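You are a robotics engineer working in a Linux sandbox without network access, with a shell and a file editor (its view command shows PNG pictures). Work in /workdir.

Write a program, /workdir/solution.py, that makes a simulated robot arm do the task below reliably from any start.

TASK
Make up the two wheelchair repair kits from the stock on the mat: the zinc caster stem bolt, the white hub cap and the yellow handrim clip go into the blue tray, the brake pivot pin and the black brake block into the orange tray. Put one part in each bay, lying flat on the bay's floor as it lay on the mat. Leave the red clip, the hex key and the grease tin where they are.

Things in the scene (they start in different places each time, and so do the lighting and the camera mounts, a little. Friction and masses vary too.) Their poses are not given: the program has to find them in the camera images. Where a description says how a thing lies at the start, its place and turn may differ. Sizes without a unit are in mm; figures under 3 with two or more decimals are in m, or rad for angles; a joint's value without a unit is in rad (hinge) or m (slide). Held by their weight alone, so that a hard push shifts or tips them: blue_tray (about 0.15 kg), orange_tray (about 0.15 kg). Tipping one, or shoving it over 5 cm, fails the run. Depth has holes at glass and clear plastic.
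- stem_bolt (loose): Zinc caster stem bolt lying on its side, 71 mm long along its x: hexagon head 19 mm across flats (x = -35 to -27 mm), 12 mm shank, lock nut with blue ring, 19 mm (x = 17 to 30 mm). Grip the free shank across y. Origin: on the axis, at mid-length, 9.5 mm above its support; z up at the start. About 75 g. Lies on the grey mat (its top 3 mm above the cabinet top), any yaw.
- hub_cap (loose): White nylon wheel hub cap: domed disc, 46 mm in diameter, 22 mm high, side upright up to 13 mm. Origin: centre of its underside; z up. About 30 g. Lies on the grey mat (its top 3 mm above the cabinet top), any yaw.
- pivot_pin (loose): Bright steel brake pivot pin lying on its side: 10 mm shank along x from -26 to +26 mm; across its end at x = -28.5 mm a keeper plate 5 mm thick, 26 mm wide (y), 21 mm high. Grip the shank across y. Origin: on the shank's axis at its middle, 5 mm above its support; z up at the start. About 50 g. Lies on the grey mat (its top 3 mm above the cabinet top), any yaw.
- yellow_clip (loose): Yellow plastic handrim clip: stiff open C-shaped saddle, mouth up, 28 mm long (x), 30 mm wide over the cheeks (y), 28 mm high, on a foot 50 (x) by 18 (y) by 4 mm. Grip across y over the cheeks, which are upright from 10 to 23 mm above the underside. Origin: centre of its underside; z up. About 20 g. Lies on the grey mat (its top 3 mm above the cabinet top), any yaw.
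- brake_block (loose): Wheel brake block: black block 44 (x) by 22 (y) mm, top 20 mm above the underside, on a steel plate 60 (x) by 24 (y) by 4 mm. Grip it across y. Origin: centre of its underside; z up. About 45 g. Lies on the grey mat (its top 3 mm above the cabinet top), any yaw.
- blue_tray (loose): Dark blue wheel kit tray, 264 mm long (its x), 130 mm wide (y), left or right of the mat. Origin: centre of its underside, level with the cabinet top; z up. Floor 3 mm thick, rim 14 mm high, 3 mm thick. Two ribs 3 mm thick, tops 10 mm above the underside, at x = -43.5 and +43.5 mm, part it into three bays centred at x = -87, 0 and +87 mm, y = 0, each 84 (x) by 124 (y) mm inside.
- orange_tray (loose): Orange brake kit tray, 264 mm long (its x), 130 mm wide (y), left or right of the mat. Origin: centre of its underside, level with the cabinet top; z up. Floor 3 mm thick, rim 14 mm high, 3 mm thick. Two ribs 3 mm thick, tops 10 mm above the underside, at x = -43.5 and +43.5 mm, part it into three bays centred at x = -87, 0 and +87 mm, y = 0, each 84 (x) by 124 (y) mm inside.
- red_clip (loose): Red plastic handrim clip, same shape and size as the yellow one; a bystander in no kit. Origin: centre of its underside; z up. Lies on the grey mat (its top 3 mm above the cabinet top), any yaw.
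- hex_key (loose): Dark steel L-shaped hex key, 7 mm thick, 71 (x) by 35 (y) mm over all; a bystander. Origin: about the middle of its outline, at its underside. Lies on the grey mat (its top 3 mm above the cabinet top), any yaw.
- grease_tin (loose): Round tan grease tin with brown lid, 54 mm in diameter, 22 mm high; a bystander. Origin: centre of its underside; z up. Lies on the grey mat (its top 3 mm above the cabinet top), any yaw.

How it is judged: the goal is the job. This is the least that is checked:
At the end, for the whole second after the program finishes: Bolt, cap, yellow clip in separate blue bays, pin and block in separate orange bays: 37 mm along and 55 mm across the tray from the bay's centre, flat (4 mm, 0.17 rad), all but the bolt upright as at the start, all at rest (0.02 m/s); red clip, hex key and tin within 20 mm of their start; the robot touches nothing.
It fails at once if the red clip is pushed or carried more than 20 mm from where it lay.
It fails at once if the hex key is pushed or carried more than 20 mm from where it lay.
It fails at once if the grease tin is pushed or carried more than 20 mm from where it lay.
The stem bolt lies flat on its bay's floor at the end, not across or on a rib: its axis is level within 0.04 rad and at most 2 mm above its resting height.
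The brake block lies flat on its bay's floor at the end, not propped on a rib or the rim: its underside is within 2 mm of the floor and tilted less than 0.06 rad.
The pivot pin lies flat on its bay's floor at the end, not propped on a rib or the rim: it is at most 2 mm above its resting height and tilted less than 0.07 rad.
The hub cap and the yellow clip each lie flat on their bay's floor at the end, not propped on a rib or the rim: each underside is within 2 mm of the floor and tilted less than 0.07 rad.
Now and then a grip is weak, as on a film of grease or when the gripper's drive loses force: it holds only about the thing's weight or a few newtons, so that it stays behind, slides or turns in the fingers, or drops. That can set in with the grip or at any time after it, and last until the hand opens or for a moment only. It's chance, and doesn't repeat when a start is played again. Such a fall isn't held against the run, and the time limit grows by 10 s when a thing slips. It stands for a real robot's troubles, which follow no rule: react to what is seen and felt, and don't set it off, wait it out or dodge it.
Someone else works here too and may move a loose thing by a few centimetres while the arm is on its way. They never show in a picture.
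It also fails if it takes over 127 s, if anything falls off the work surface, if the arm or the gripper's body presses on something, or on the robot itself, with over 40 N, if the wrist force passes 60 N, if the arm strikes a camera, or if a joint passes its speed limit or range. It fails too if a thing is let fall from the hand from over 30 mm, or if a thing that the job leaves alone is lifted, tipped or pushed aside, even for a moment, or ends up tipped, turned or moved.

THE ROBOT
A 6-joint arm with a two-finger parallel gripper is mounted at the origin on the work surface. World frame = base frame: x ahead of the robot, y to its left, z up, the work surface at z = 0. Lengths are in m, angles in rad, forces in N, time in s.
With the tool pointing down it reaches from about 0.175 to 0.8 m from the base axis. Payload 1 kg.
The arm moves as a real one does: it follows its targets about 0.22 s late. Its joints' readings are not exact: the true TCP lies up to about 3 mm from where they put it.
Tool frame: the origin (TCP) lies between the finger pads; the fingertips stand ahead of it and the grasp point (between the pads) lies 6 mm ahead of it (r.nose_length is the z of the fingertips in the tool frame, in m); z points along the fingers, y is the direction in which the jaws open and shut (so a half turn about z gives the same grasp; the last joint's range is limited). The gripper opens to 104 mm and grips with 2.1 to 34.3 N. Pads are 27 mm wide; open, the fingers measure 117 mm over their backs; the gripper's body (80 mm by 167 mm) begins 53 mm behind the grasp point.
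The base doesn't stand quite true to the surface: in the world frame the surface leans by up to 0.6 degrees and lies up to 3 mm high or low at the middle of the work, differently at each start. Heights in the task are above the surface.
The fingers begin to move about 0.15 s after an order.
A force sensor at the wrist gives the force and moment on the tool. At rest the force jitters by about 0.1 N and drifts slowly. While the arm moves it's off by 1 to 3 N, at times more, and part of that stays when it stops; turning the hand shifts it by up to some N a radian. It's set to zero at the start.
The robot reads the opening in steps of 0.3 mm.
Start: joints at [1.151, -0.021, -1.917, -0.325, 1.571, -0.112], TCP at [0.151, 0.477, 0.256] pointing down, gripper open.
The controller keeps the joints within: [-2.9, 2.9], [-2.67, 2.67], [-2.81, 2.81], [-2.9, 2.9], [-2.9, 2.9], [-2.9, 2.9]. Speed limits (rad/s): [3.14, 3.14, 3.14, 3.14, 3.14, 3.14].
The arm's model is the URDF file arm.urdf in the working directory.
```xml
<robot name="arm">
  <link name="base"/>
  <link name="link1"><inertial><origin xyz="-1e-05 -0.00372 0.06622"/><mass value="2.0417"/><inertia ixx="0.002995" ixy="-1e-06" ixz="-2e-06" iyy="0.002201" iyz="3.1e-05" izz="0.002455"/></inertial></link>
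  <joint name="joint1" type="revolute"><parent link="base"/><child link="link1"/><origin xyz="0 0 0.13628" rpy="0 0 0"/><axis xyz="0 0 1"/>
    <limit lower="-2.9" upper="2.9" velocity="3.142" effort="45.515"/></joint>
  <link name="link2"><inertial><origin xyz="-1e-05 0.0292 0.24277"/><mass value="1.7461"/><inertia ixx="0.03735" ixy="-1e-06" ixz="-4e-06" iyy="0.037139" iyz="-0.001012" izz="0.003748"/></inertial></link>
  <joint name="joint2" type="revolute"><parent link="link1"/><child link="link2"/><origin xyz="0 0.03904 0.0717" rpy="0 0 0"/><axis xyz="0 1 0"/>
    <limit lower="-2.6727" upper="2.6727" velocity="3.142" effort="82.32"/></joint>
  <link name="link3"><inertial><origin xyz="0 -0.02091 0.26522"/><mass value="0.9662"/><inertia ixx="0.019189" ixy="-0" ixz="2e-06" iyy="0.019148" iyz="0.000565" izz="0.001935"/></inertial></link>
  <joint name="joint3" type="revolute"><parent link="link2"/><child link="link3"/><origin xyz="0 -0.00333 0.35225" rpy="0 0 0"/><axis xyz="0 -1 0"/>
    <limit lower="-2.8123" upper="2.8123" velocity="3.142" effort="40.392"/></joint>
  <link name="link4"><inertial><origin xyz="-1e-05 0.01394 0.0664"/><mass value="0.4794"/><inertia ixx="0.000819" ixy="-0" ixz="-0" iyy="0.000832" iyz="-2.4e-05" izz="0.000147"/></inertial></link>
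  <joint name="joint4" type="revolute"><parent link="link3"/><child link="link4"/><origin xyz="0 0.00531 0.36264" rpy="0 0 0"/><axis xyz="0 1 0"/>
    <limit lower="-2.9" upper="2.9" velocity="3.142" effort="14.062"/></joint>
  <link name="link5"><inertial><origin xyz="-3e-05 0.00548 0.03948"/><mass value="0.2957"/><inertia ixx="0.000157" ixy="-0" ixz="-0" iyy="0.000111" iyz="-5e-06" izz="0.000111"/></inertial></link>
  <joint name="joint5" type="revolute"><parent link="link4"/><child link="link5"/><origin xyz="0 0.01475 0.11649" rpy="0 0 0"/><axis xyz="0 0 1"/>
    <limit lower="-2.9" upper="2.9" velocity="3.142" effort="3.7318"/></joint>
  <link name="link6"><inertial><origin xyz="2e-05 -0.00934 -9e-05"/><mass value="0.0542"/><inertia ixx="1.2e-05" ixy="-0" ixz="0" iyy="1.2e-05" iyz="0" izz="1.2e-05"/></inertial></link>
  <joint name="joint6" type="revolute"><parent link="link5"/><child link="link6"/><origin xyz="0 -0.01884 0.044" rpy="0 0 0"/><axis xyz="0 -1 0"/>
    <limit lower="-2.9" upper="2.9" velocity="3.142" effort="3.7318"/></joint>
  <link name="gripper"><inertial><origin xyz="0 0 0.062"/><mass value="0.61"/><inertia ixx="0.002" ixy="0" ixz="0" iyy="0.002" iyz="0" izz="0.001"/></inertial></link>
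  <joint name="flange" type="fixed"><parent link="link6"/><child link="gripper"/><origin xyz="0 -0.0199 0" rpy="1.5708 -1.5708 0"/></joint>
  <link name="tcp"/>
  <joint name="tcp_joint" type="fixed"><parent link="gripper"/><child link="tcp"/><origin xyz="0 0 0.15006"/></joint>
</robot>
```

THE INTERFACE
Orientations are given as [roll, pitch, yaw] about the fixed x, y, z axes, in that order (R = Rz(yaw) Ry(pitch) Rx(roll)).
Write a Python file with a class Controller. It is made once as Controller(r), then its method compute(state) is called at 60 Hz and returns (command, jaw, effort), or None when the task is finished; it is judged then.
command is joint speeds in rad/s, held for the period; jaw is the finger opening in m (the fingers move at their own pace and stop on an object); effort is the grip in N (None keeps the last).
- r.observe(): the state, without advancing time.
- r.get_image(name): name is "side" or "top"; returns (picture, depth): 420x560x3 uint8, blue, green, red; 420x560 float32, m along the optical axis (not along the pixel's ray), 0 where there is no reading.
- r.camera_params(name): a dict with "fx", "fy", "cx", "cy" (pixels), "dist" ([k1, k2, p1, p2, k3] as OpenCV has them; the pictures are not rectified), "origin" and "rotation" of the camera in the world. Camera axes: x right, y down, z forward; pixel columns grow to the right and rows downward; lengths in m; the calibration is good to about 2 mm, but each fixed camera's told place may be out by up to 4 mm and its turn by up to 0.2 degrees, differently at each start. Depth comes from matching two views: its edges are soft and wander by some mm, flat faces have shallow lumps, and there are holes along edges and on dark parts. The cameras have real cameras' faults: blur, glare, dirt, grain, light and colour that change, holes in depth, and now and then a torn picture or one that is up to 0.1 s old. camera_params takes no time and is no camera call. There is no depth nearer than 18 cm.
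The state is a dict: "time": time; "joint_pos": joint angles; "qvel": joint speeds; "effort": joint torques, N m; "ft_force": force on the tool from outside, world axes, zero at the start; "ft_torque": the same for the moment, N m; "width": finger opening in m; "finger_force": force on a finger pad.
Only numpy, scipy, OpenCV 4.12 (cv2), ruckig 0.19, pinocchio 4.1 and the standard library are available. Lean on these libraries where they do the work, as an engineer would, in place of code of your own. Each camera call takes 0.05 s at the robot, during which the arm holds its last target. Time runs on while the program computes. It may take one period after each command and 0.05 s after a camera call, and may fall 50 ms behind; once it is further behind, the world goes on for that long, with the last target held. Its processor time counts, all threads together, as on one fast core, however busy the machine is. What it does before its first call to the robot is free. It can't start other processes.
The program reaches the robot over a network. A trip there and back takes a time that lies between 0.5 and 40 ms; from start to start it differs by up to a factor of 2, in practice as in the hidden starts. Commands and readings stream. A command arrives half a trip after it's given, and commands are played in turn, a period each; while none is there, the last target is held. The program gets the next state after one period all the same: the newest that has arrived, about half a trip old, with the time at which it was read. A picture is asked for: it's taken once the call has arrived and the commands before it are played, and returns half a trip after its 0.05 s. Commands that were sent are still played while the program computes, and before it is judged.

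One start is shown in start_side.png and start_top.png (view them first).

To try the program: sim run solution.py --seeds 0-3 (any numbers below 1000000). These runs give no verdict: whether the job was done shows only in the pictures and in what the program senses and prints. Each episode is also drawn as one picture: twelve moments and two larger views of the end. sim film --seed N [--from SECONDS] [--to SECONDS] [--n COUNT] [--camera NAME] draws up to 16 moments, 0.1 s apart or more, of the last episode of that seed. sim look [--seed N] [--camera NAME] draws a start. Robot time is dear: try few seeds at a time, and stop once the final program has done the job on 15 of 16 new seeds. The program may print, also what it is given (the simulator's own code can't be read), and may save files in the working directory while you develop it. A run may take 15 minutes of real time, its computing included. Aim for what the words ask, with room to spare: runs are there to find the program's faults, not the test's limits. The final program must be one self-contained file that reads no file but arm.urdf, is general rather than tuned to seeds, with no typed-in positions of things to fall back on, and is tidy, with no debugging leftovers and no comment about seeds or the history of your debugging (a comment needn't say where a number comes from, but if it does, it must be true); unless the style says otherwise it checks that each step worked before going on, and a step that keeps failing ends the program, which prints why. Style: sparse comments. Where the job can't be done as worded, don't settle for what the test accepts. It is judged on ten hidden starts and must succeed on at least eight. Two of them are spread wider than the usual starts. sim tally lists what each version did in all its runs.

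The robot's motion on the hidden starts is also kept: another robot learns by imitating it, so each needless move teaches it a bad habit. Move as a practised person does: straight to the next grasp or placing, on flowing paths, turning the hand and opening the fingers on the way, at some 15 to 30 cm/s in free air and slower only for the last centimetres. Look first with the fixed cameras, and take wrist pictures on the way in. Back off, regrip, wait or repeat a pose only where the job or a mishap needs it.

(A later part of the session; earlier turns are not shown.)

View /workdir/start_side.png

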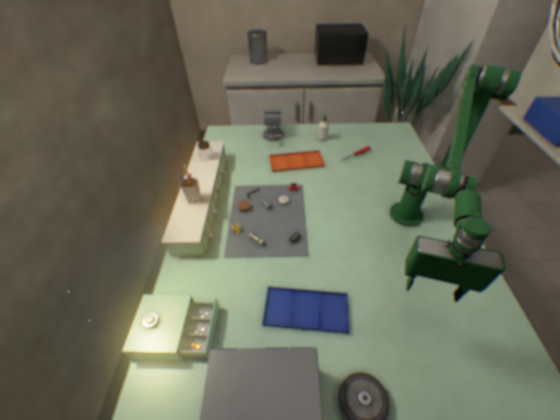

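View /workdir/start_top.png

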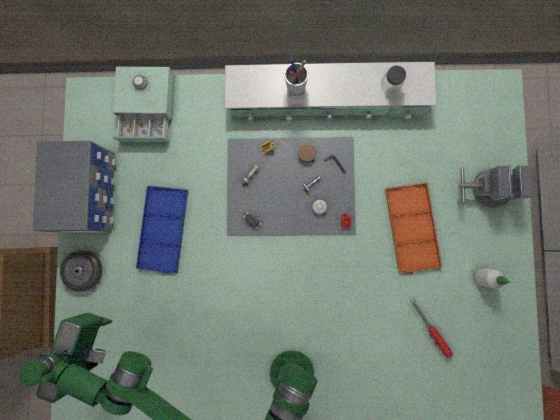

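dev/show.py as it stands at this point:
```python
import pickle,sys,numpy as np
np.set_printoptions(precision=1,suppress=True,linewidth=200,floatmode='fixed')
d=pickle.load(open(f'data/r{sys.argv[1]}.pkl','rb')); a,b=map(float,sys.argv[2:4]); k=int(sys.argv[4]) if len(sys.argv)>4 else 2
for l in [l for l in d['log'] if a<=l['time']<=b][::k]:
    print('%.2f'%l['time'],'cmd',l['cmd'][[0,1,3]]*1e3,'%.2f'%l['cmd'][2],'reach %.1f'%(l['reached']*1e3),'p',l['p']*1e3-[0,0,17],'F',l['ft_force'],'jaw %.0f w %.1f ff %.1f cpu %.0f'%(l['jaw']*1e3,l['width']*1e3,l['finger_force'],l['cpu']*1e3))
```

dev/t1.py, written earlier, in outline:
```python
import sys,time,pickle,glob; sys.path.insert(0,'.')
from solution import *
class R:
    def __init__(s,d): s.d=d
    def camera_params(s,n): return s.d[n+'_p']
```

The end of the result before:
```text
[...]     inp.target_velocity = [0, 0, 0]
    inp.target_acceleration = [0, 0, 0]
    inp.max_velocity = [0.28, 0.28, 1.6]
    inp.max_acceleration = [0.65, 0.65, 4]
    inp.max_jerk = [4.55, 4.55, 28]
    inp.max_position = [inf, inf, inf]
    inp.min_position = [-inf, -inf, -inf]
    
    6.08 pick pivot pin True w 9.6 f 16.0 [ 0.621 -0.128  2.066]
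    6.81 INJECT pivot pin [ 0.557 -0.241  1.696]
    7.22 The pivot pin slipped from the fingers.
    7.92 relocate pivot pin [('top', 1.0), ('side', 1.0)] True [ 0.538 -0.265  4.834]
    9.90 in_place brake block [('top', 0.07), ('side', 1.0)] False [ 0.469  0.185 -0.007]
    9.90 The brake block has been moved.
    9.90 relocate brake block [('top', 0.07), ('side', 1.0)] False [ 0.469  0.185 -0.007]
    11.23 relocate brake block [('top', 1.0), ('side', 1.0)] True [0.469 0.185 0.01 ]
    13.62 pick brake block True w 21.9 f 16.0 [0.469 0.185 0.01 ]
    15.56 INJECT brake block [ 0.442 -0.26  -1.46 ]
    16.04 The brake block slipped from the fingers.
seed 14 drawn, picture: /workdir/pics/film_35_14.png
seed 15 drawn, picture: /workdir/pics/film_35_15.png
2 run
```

```bash
cd /workdir; python3 dev/show.py 14 29.4 30.7 2
cat > dev/t3.py <<'E'
import sys; sys.path.insert(0,'dev')
from t1 import *
for s in range(20):
    d=pickle.load(open(f'data/s{s}.pkl','rb')); sc=Scene(R(d)); sc.survey({n:d[n][:3] for n in ('top','side')})
    v=View(sc.cameras['side'],*d['side'][3]); o=[]
    for t in sc.things:
        f=sc.fit(t,[v],t.pose,.045); o.append('%s %2.0f/%2.0f/%.1f'%(t.name[:5],apart(f.pose,t.pose)*1e3,abs(np.sin(f.pose[2]-t.pose[2]))*t.radius*1e3,f.score/t.usual['side']))
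    print(s,' '.join(o))
E
OPENBLAS_NUM_THREADS=1 python3 dev/t3.py
```

View /workdir/pics/film_35_14.png

```text
29.40 cmd [ 476.3 -129.1   10.0] -2.06 reach 27.2 p [ 477.4 -130.9   29.4] F [ 0.4  0.6 -0.4] jaw 60 w 60.0 ff 0.0 cpu 0
29.43 cmd [ 476.3 -129.1    9.5] -2.06 reach 24.0 p [ 477.1 -130.9   26.1] F [ 0.3  0.4 -0.6] jaw 60 w 60.0 ff 0.0 cpu 0
29.47 cmd [ 476.3 -129.1    9.3] -2.06 reach 21.0 p [ 476.9 -130.8   23.2] F [ 0.3 -0.3  0.3] jaw 60 w 60.0 ff 0.0 cpu 0
29.50 cmd [ 476.3 -129.1    9.2] -2.06 reach 18.5 p [ 476.8 -130.7   20.6] F [0.0 0.4 0.1] jaw 60 w 60.0 ff 0.0 cpu 1
29.53 cmd [ 476.3 -129.1    9.2] -2.06 reach 16.4 p [ 476.6 -130.6   18.4] F [ 0.2  0.1 -0.4] jaw 0 w 60.0 ff 0.0 cpu 0
29.62 cmd [ 476.3 -129.1    9.2] -2.06 reach 14.7 p [ 476.5 -130.4   14.2] F [ 0.2  0.0 -0.0] jaw 0 w 60.0 ff 0.0 cpu 12
29.66 cmd [ 476.3 -129.1    9.2] -2.06 reach 13.4 p [ 476.5 -130.4   13.3] F [ 0.1  0.8 -0.2] jaw 0 w 60.0 ff 0.0 cpu 0
29.69 cmd [ 476.3 -129.1    9.2] -2.06 reach 12.4 p [ 476.4 -130.4   12.6] F [ 0.3  0.8 -0.2] jaw 0 w 59.7 ff 0.0 cpu 0
29.73 cmd [ 476.3 -129.1    9.2] -2.06 reach 11.6 p [ 476.5 -130.3   12.0] F [ 0.2  0.6 -0.3] jaw 0 w 55.3 ff 0.0 cpu 0
29.76 cmd [ 476.3 -129.1    9.2] -2.06 reach 11.0 p [ 476.5 -130.2   11.6] F [ 0.1  0.4 -0.2] jaw 0 w 48.5 ff 0.0 cpu 1
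29.79 cmd [ 476.3 -129.1    9.2] -2.06 reach 10.6 p [ 476.5 -130.1   11.3] F [ 0.2  0.8 -0.2] jaw 0 w 40.0 ff 0.0 cpu 0
29.82 cmd [ 476.3 -129.1    9.2] -2.06 reach 10.3 p [ 476.5 -130.0   11.0] F [ 0.2  0.6 -0.3] jaw 0 w 31.2 ff 0.0 cpu 0
29.86 cmd [ 476.3 -129.1    9.2] -2.06 reach 10.0 p [ 476.7 -129.9   11.0] F [-0.1  0.4  1.1] jaw 0 w 30.4 ff 6.0 cpu 0
29.89 cmd [ 476.3 -129.1    9.2] -2.06 reach 9.8 p [ 476.8 -129.9   11.0] F [-0.3  0.1  1.6] jaw 0 w 30.4 ff 6.0 cpu 0
29.93 cmd [ 476.3 -129.1    9.2] -2.06 reach 9.7 p [ 476.8 -129.9   11.0] F [-0.5  0.1  2.1] jaw 60 w 30.4 ff 6.0 cpu 0
29.96 cmd [ 476.3 -129.1    9.2] -2.06 reach 9.6 p [ 476.9 -129.9   11.0] F [-0.5 -0.1  2.5] jaw 60 w 30.4 ff 6.0 cpu 0
29.99 cmd [ 476.3 -129.1    9.2] -2.06 reach 9.5 p [ 476.9 -129.9   11.0] F [-0.5  0.1  2.8] jaw 60 w 30.4 ff 5.9 cpu 0
30.02 cmd [ 476.3 -129.1    9.2] -2.06 reach 9.4 p [ 476.9 -129.9   11.0] F [-0.7  0.1  3.2] jaw 60 w 30.4 ff 5.9 cpu 0
30.06 cmd [ 476.3 -129.1    9.2] -2.06 reach 9.4 p [ 477.0 -129.9   11.0] F [-0.6 -0.0  3.5] jaw 60 w 30.4 ff 5.9 cpu 0
30.09 cmd [ 476.3 -129.1    9.2] -2.06 reach 9.3 p [ 476.8 -129.1   10.5] F [-0.4  1.0 -0.8] jaw 60 w 33.7 ff 0.0 cpu 0
30.12 cmd [ 476.3 -129.1    9.2] -2.06 reach 9.3 p [ 476.6 -128.9   10.1] F [-0.2  0.6 -0.4] jaw 60 w 40.0 ff 0.0 cpu 0
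30.16 cmd [ 476.3 -129.1    9.2] -2.06 reach 9.3 p [ 476.6 -128.7   10.0] F [ 0.4  0.4 -0.1] jaw 60 w 48.0 ff 0.0 cpu 0
30.19 cmd [ 476.3 -129.1    9.2] -2.06 reach 9.3 p [ 476.6 -128.6    9.9] F [ 0.1  0.3 -0.0] jaw 60 w 54.0 ff 0.0 cpu 0
30.23 cmd [ 476.3 -129.1    9.2] -2.06 reach 9.3 p [ 476.6 -128.6    9.8] F [-0.1  0.2 -0.3] jaw 0 w 57.0 ff 0.0 cpu 1
30.31 cmd [ 476.3 -129.1    9.2] -2.06 reach 9.3 p [ 476.5 -128.7    9.8] F [-0.0  0.3 -0.2] jaw 0 w 59.5 ff 0.0 cpu 12
30.34 cmd [ 476.3 -129.1    9.2] -2.06 reach 9.2 p [ 476.5 -128.8    9.8] F [-0.1  0.5 -0.2] jaw 0 w 59.7 ff 0.0 cpu 0
30.38 cmd [ 476.3 -129.1    9.2] -2.06 reach 9.2 p [ 476.5 -128.8    9.8] F [-0.1  0.3 -0.0] jaw 0 w 60.0 ff 0.0 cpu 0
30.41 cmd [ 476.3 -129.1    9.2] -2.06 reach 9.2 p [ 476.5 -129.0    9.8] F [-0.2  0.1 -0.0] jaw 0 w 56.7 ff 0.0 cpu 0
30.44 cmd [ 476.3 -129.1    9.2] -2.06 reach 9.2 p [ 476.5 -128.9    9.8] F [-0.1  0.4 -0.1] jaw 0 w 50.1 ff 0.0 cpu 0
30.48 cmd [ 476.3 -129.1    9.2] -2.06 reach 9.2 p [ 476.5 -128.9    9.8] F [ 0.1  0.3 -0.0] jaw 0 w 42.2 ff 0.0 cpu 0
30.51 cmd [ 476.3 -129.1    9.2] -2.06 reach 9.2 p [ 476.5 -128.9    9.8] F [ 0.1  0.4 -0.1] jaw 0 w 33.4 ff 0.0 cpu 0
30.54 cmd [ 476.3 -129.1    9.2] -2.06 reach 9.2 p [ 476.5 -128.9    9.8] F [0.3 0.1 0.2] jaw 0 w 29.9 ff 6.0 cpu 0
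30.57 cmd [ 476.3 -129.1    9.2] -2.06 reach 9.2 p [ 476.5 -128.9    9.8] F [0.2 0.4 0.2] jaw 0 w 29.9 ff 6.0 cpu 0
30.61 cmd [ 476.3 -129.1    9.2] -2.06 reach 9.2 p [ 476.5 -128.9    9.9] F [0.0 0.3 0.1] jaw 60 w 29.9 ff 6.0 cpu 0
30.64 cmd [ 476.3 -129.1    9.2] -2.06 reach 9.2 p [ 476.5 -128.9    9.8] F [0.3 0.4 0.1] jaw 60 w 29.9 ff 6.0 cpu 0
30.68 cmd [ 476.3 -129.1    9.2] -2.06 reach 9.2 p [ 476.5 -128.9    9.8] F [ 0.1  0.5 -0.0] jaw 60 w 29.9 ff 6.0 cpu 0
0 greas  3/ 0/1.0 hub c  6/ 0/1.0 red c  1/ 0/1.0 yello  2/ 1/1.0 stem   3/ 1/1.0 brake  0/ 1/1.1 hex k  1/ 0/1.0 pivot  1/ 1/1.0
1 greas  4/ 0/1.0 hub c  7/ 0/1.1 red c  1/ 0/1.0 yello  3/ 1/1.0 stem   8/ 1/1.0 brake  2/ 4/1.0 hex k  3/ 1/1.0 pivot  1/ 1/1.0
2 greas  1/ 0/0.9 hub c  4/ 0/1.0 red c  0/ 0/1.0 yello  1/ 3/0.9 stem   5/ 1/1.0 brake  2/ 1/1.1 hex k  1/ 2/1.0 pivot  0/ 1/1.1
3 greas  2/ 0/0.9 hub c  4/ 0/1.0 red c  1/ 1/1.0 yello  2/ 2/1.0 stem   7/ 1/1.0 brake  3/ 4/0.9 hex k  1/ 0/1.0 pivot  2/ 1/0.9
4 greas  5/ 0/1.0 hub c  4/ 0/1.1 red c  1/ 1/1.0 yello  2/ 1/1.0 stem   3/ 2/1.1 brake  2/ 0/1.0 hex k  1/ 1/1.0 pivot  2/ 1/1.0
5 greas  3/ 0/1.0 hub c  8/ 0/1.0 red c  2/ 0/1.0 yello  4/ 2/1.0 stem   5/ 2/1.0 brake  2/ 4/1.0 hex k  2/ 0/1.0 pivot  2/ 1/1.0
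6 greas  6/ 0/1.0 hub c  4/ 0/1.0 red c  2/ 1/1.0 yello  3/ 1/1.0 stem   6/ 1/1.0 brake  4/ 1/1.0 hex k  2/ 0/1.0 pivot  2/ 0/1.0
7 greas  5/ 0/1.0 hub c  4/ 0/1.0 red c  2/ 1/1.0 yello  2/ 1/1.0 stem   8/ 1/1.0 brake  3/ 3/1.0 hex k  1/ 0/1.0 pivot  4/ 1/1.0
8 greas  5/ 0/1.1 hub c  7/ 0/1.1 red c  3/ 1/1.0 yello  5/ 1/1.1 stem   3/ 0/1.1 brake  6/ 2/1.0 hex k  2/ 0/1.0 pivot  5/ 0/1.0
9 greas  2/ 0/1.1 hub c  5/ 0/1.0 red c  2/ 0/1.0 yello  2/ 1/1.0 stem   6/ 1/1.0 brake  1/ 2/1.0 hex k  3/ 1/1.0 pivot  3/ 4/1.0
10 greas  6/ 0/1.0 hub c  7/ 0/0.9 red c  4/ 0/1.0 yello  4/ 1/1.0 stem   9/ 4/1.1 brake  4/ 3/0.9 hex k  1/ 0/1.0 pivot  1/ 1/1.0
11 greas  4/ 0/1.0 hub c  5/ 0/0.9 red c  3/ 1/1.0 yello  2/ 1/1.0 stem   8/ 3/1.1 brake  4/ 4/1.0 hex k  1/ 1/1.0 pivot  2/ 1/1.0
12 greas  1/ 0/1.0 hub c  4/ 0/0.9 red c  1/ 2/1.0 yello  1/ 4/1.0 stem  11/ 4/1.1 brake  3/ 1/0.9 hex k  2/ 1/1.0 pivot  4/ 3/1.0
13 greas  2/ 0/1.0 hub c  4/ 0/1.0 red c  0/ 0/1.0 yello  2/ 1/1.0 stem   9/ 3/1.0 brake  0/ 2/0.9 hex k  0/ 1/1.0 pivot  2/ 0/1.0
14 greas  6/ 0/1.0 hub c  8/ 0/1.1 red c  4/ 0/1.0 yello  5/ 1/1.0 stem   6/ 1/1.0 brake  4/ 2/1.0 hex k  2/ 1/1.0 pivot  4/ 4/1.0
15 greas  4/ 0/1.0 hub c  5/ 0/1.1 red c  2/ 0/1.0 yello  3/ 3/1.1 stem   7/ 1/1.1 brake  3/ 6/1.1 hex k  1/ 0/1.0 pivot  7/ 4/1.0
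16 greas  1/ 0/0.9 hub c  5/ 0/1.0 red c  4/ 3/1.0 yello  4/ 0/1.1 stem  11/ 3/1.0 brake  5/ 4/1.0 hex k  1/ 0/1.0 pivot  2/ 1/1.0
17 greas  2/ 0/1.0 hub c  5/ 0/0.9 red c  1/ 4/1.0 yello  3/ 1/1.0 stem   6/ 1/1.0 brake  3/ 2/0.9 hex k  1/ 1/1.0 pivot  2/ 1/1.0
18 greas  3/ 0/1.0 hub c  6/ 0/1.0 red c  2/ 1/1.0 yello  5/ 2/1.1 stem   4/ 0/1.0 brake  1/ 0/1.1 hex k  2/ 1/1.0 pivot  1/ 1/1.0
19 greas  5/ 0/1.0 hub c  5/ 0/1.0 red c  5/ 3/1.0 yello  4/ 1/1.0 stem   5/ 1/1.0 brake  5/ 0/1.1 hex k  1/ 0/1.0 pivot  8/ 9/1.0
```

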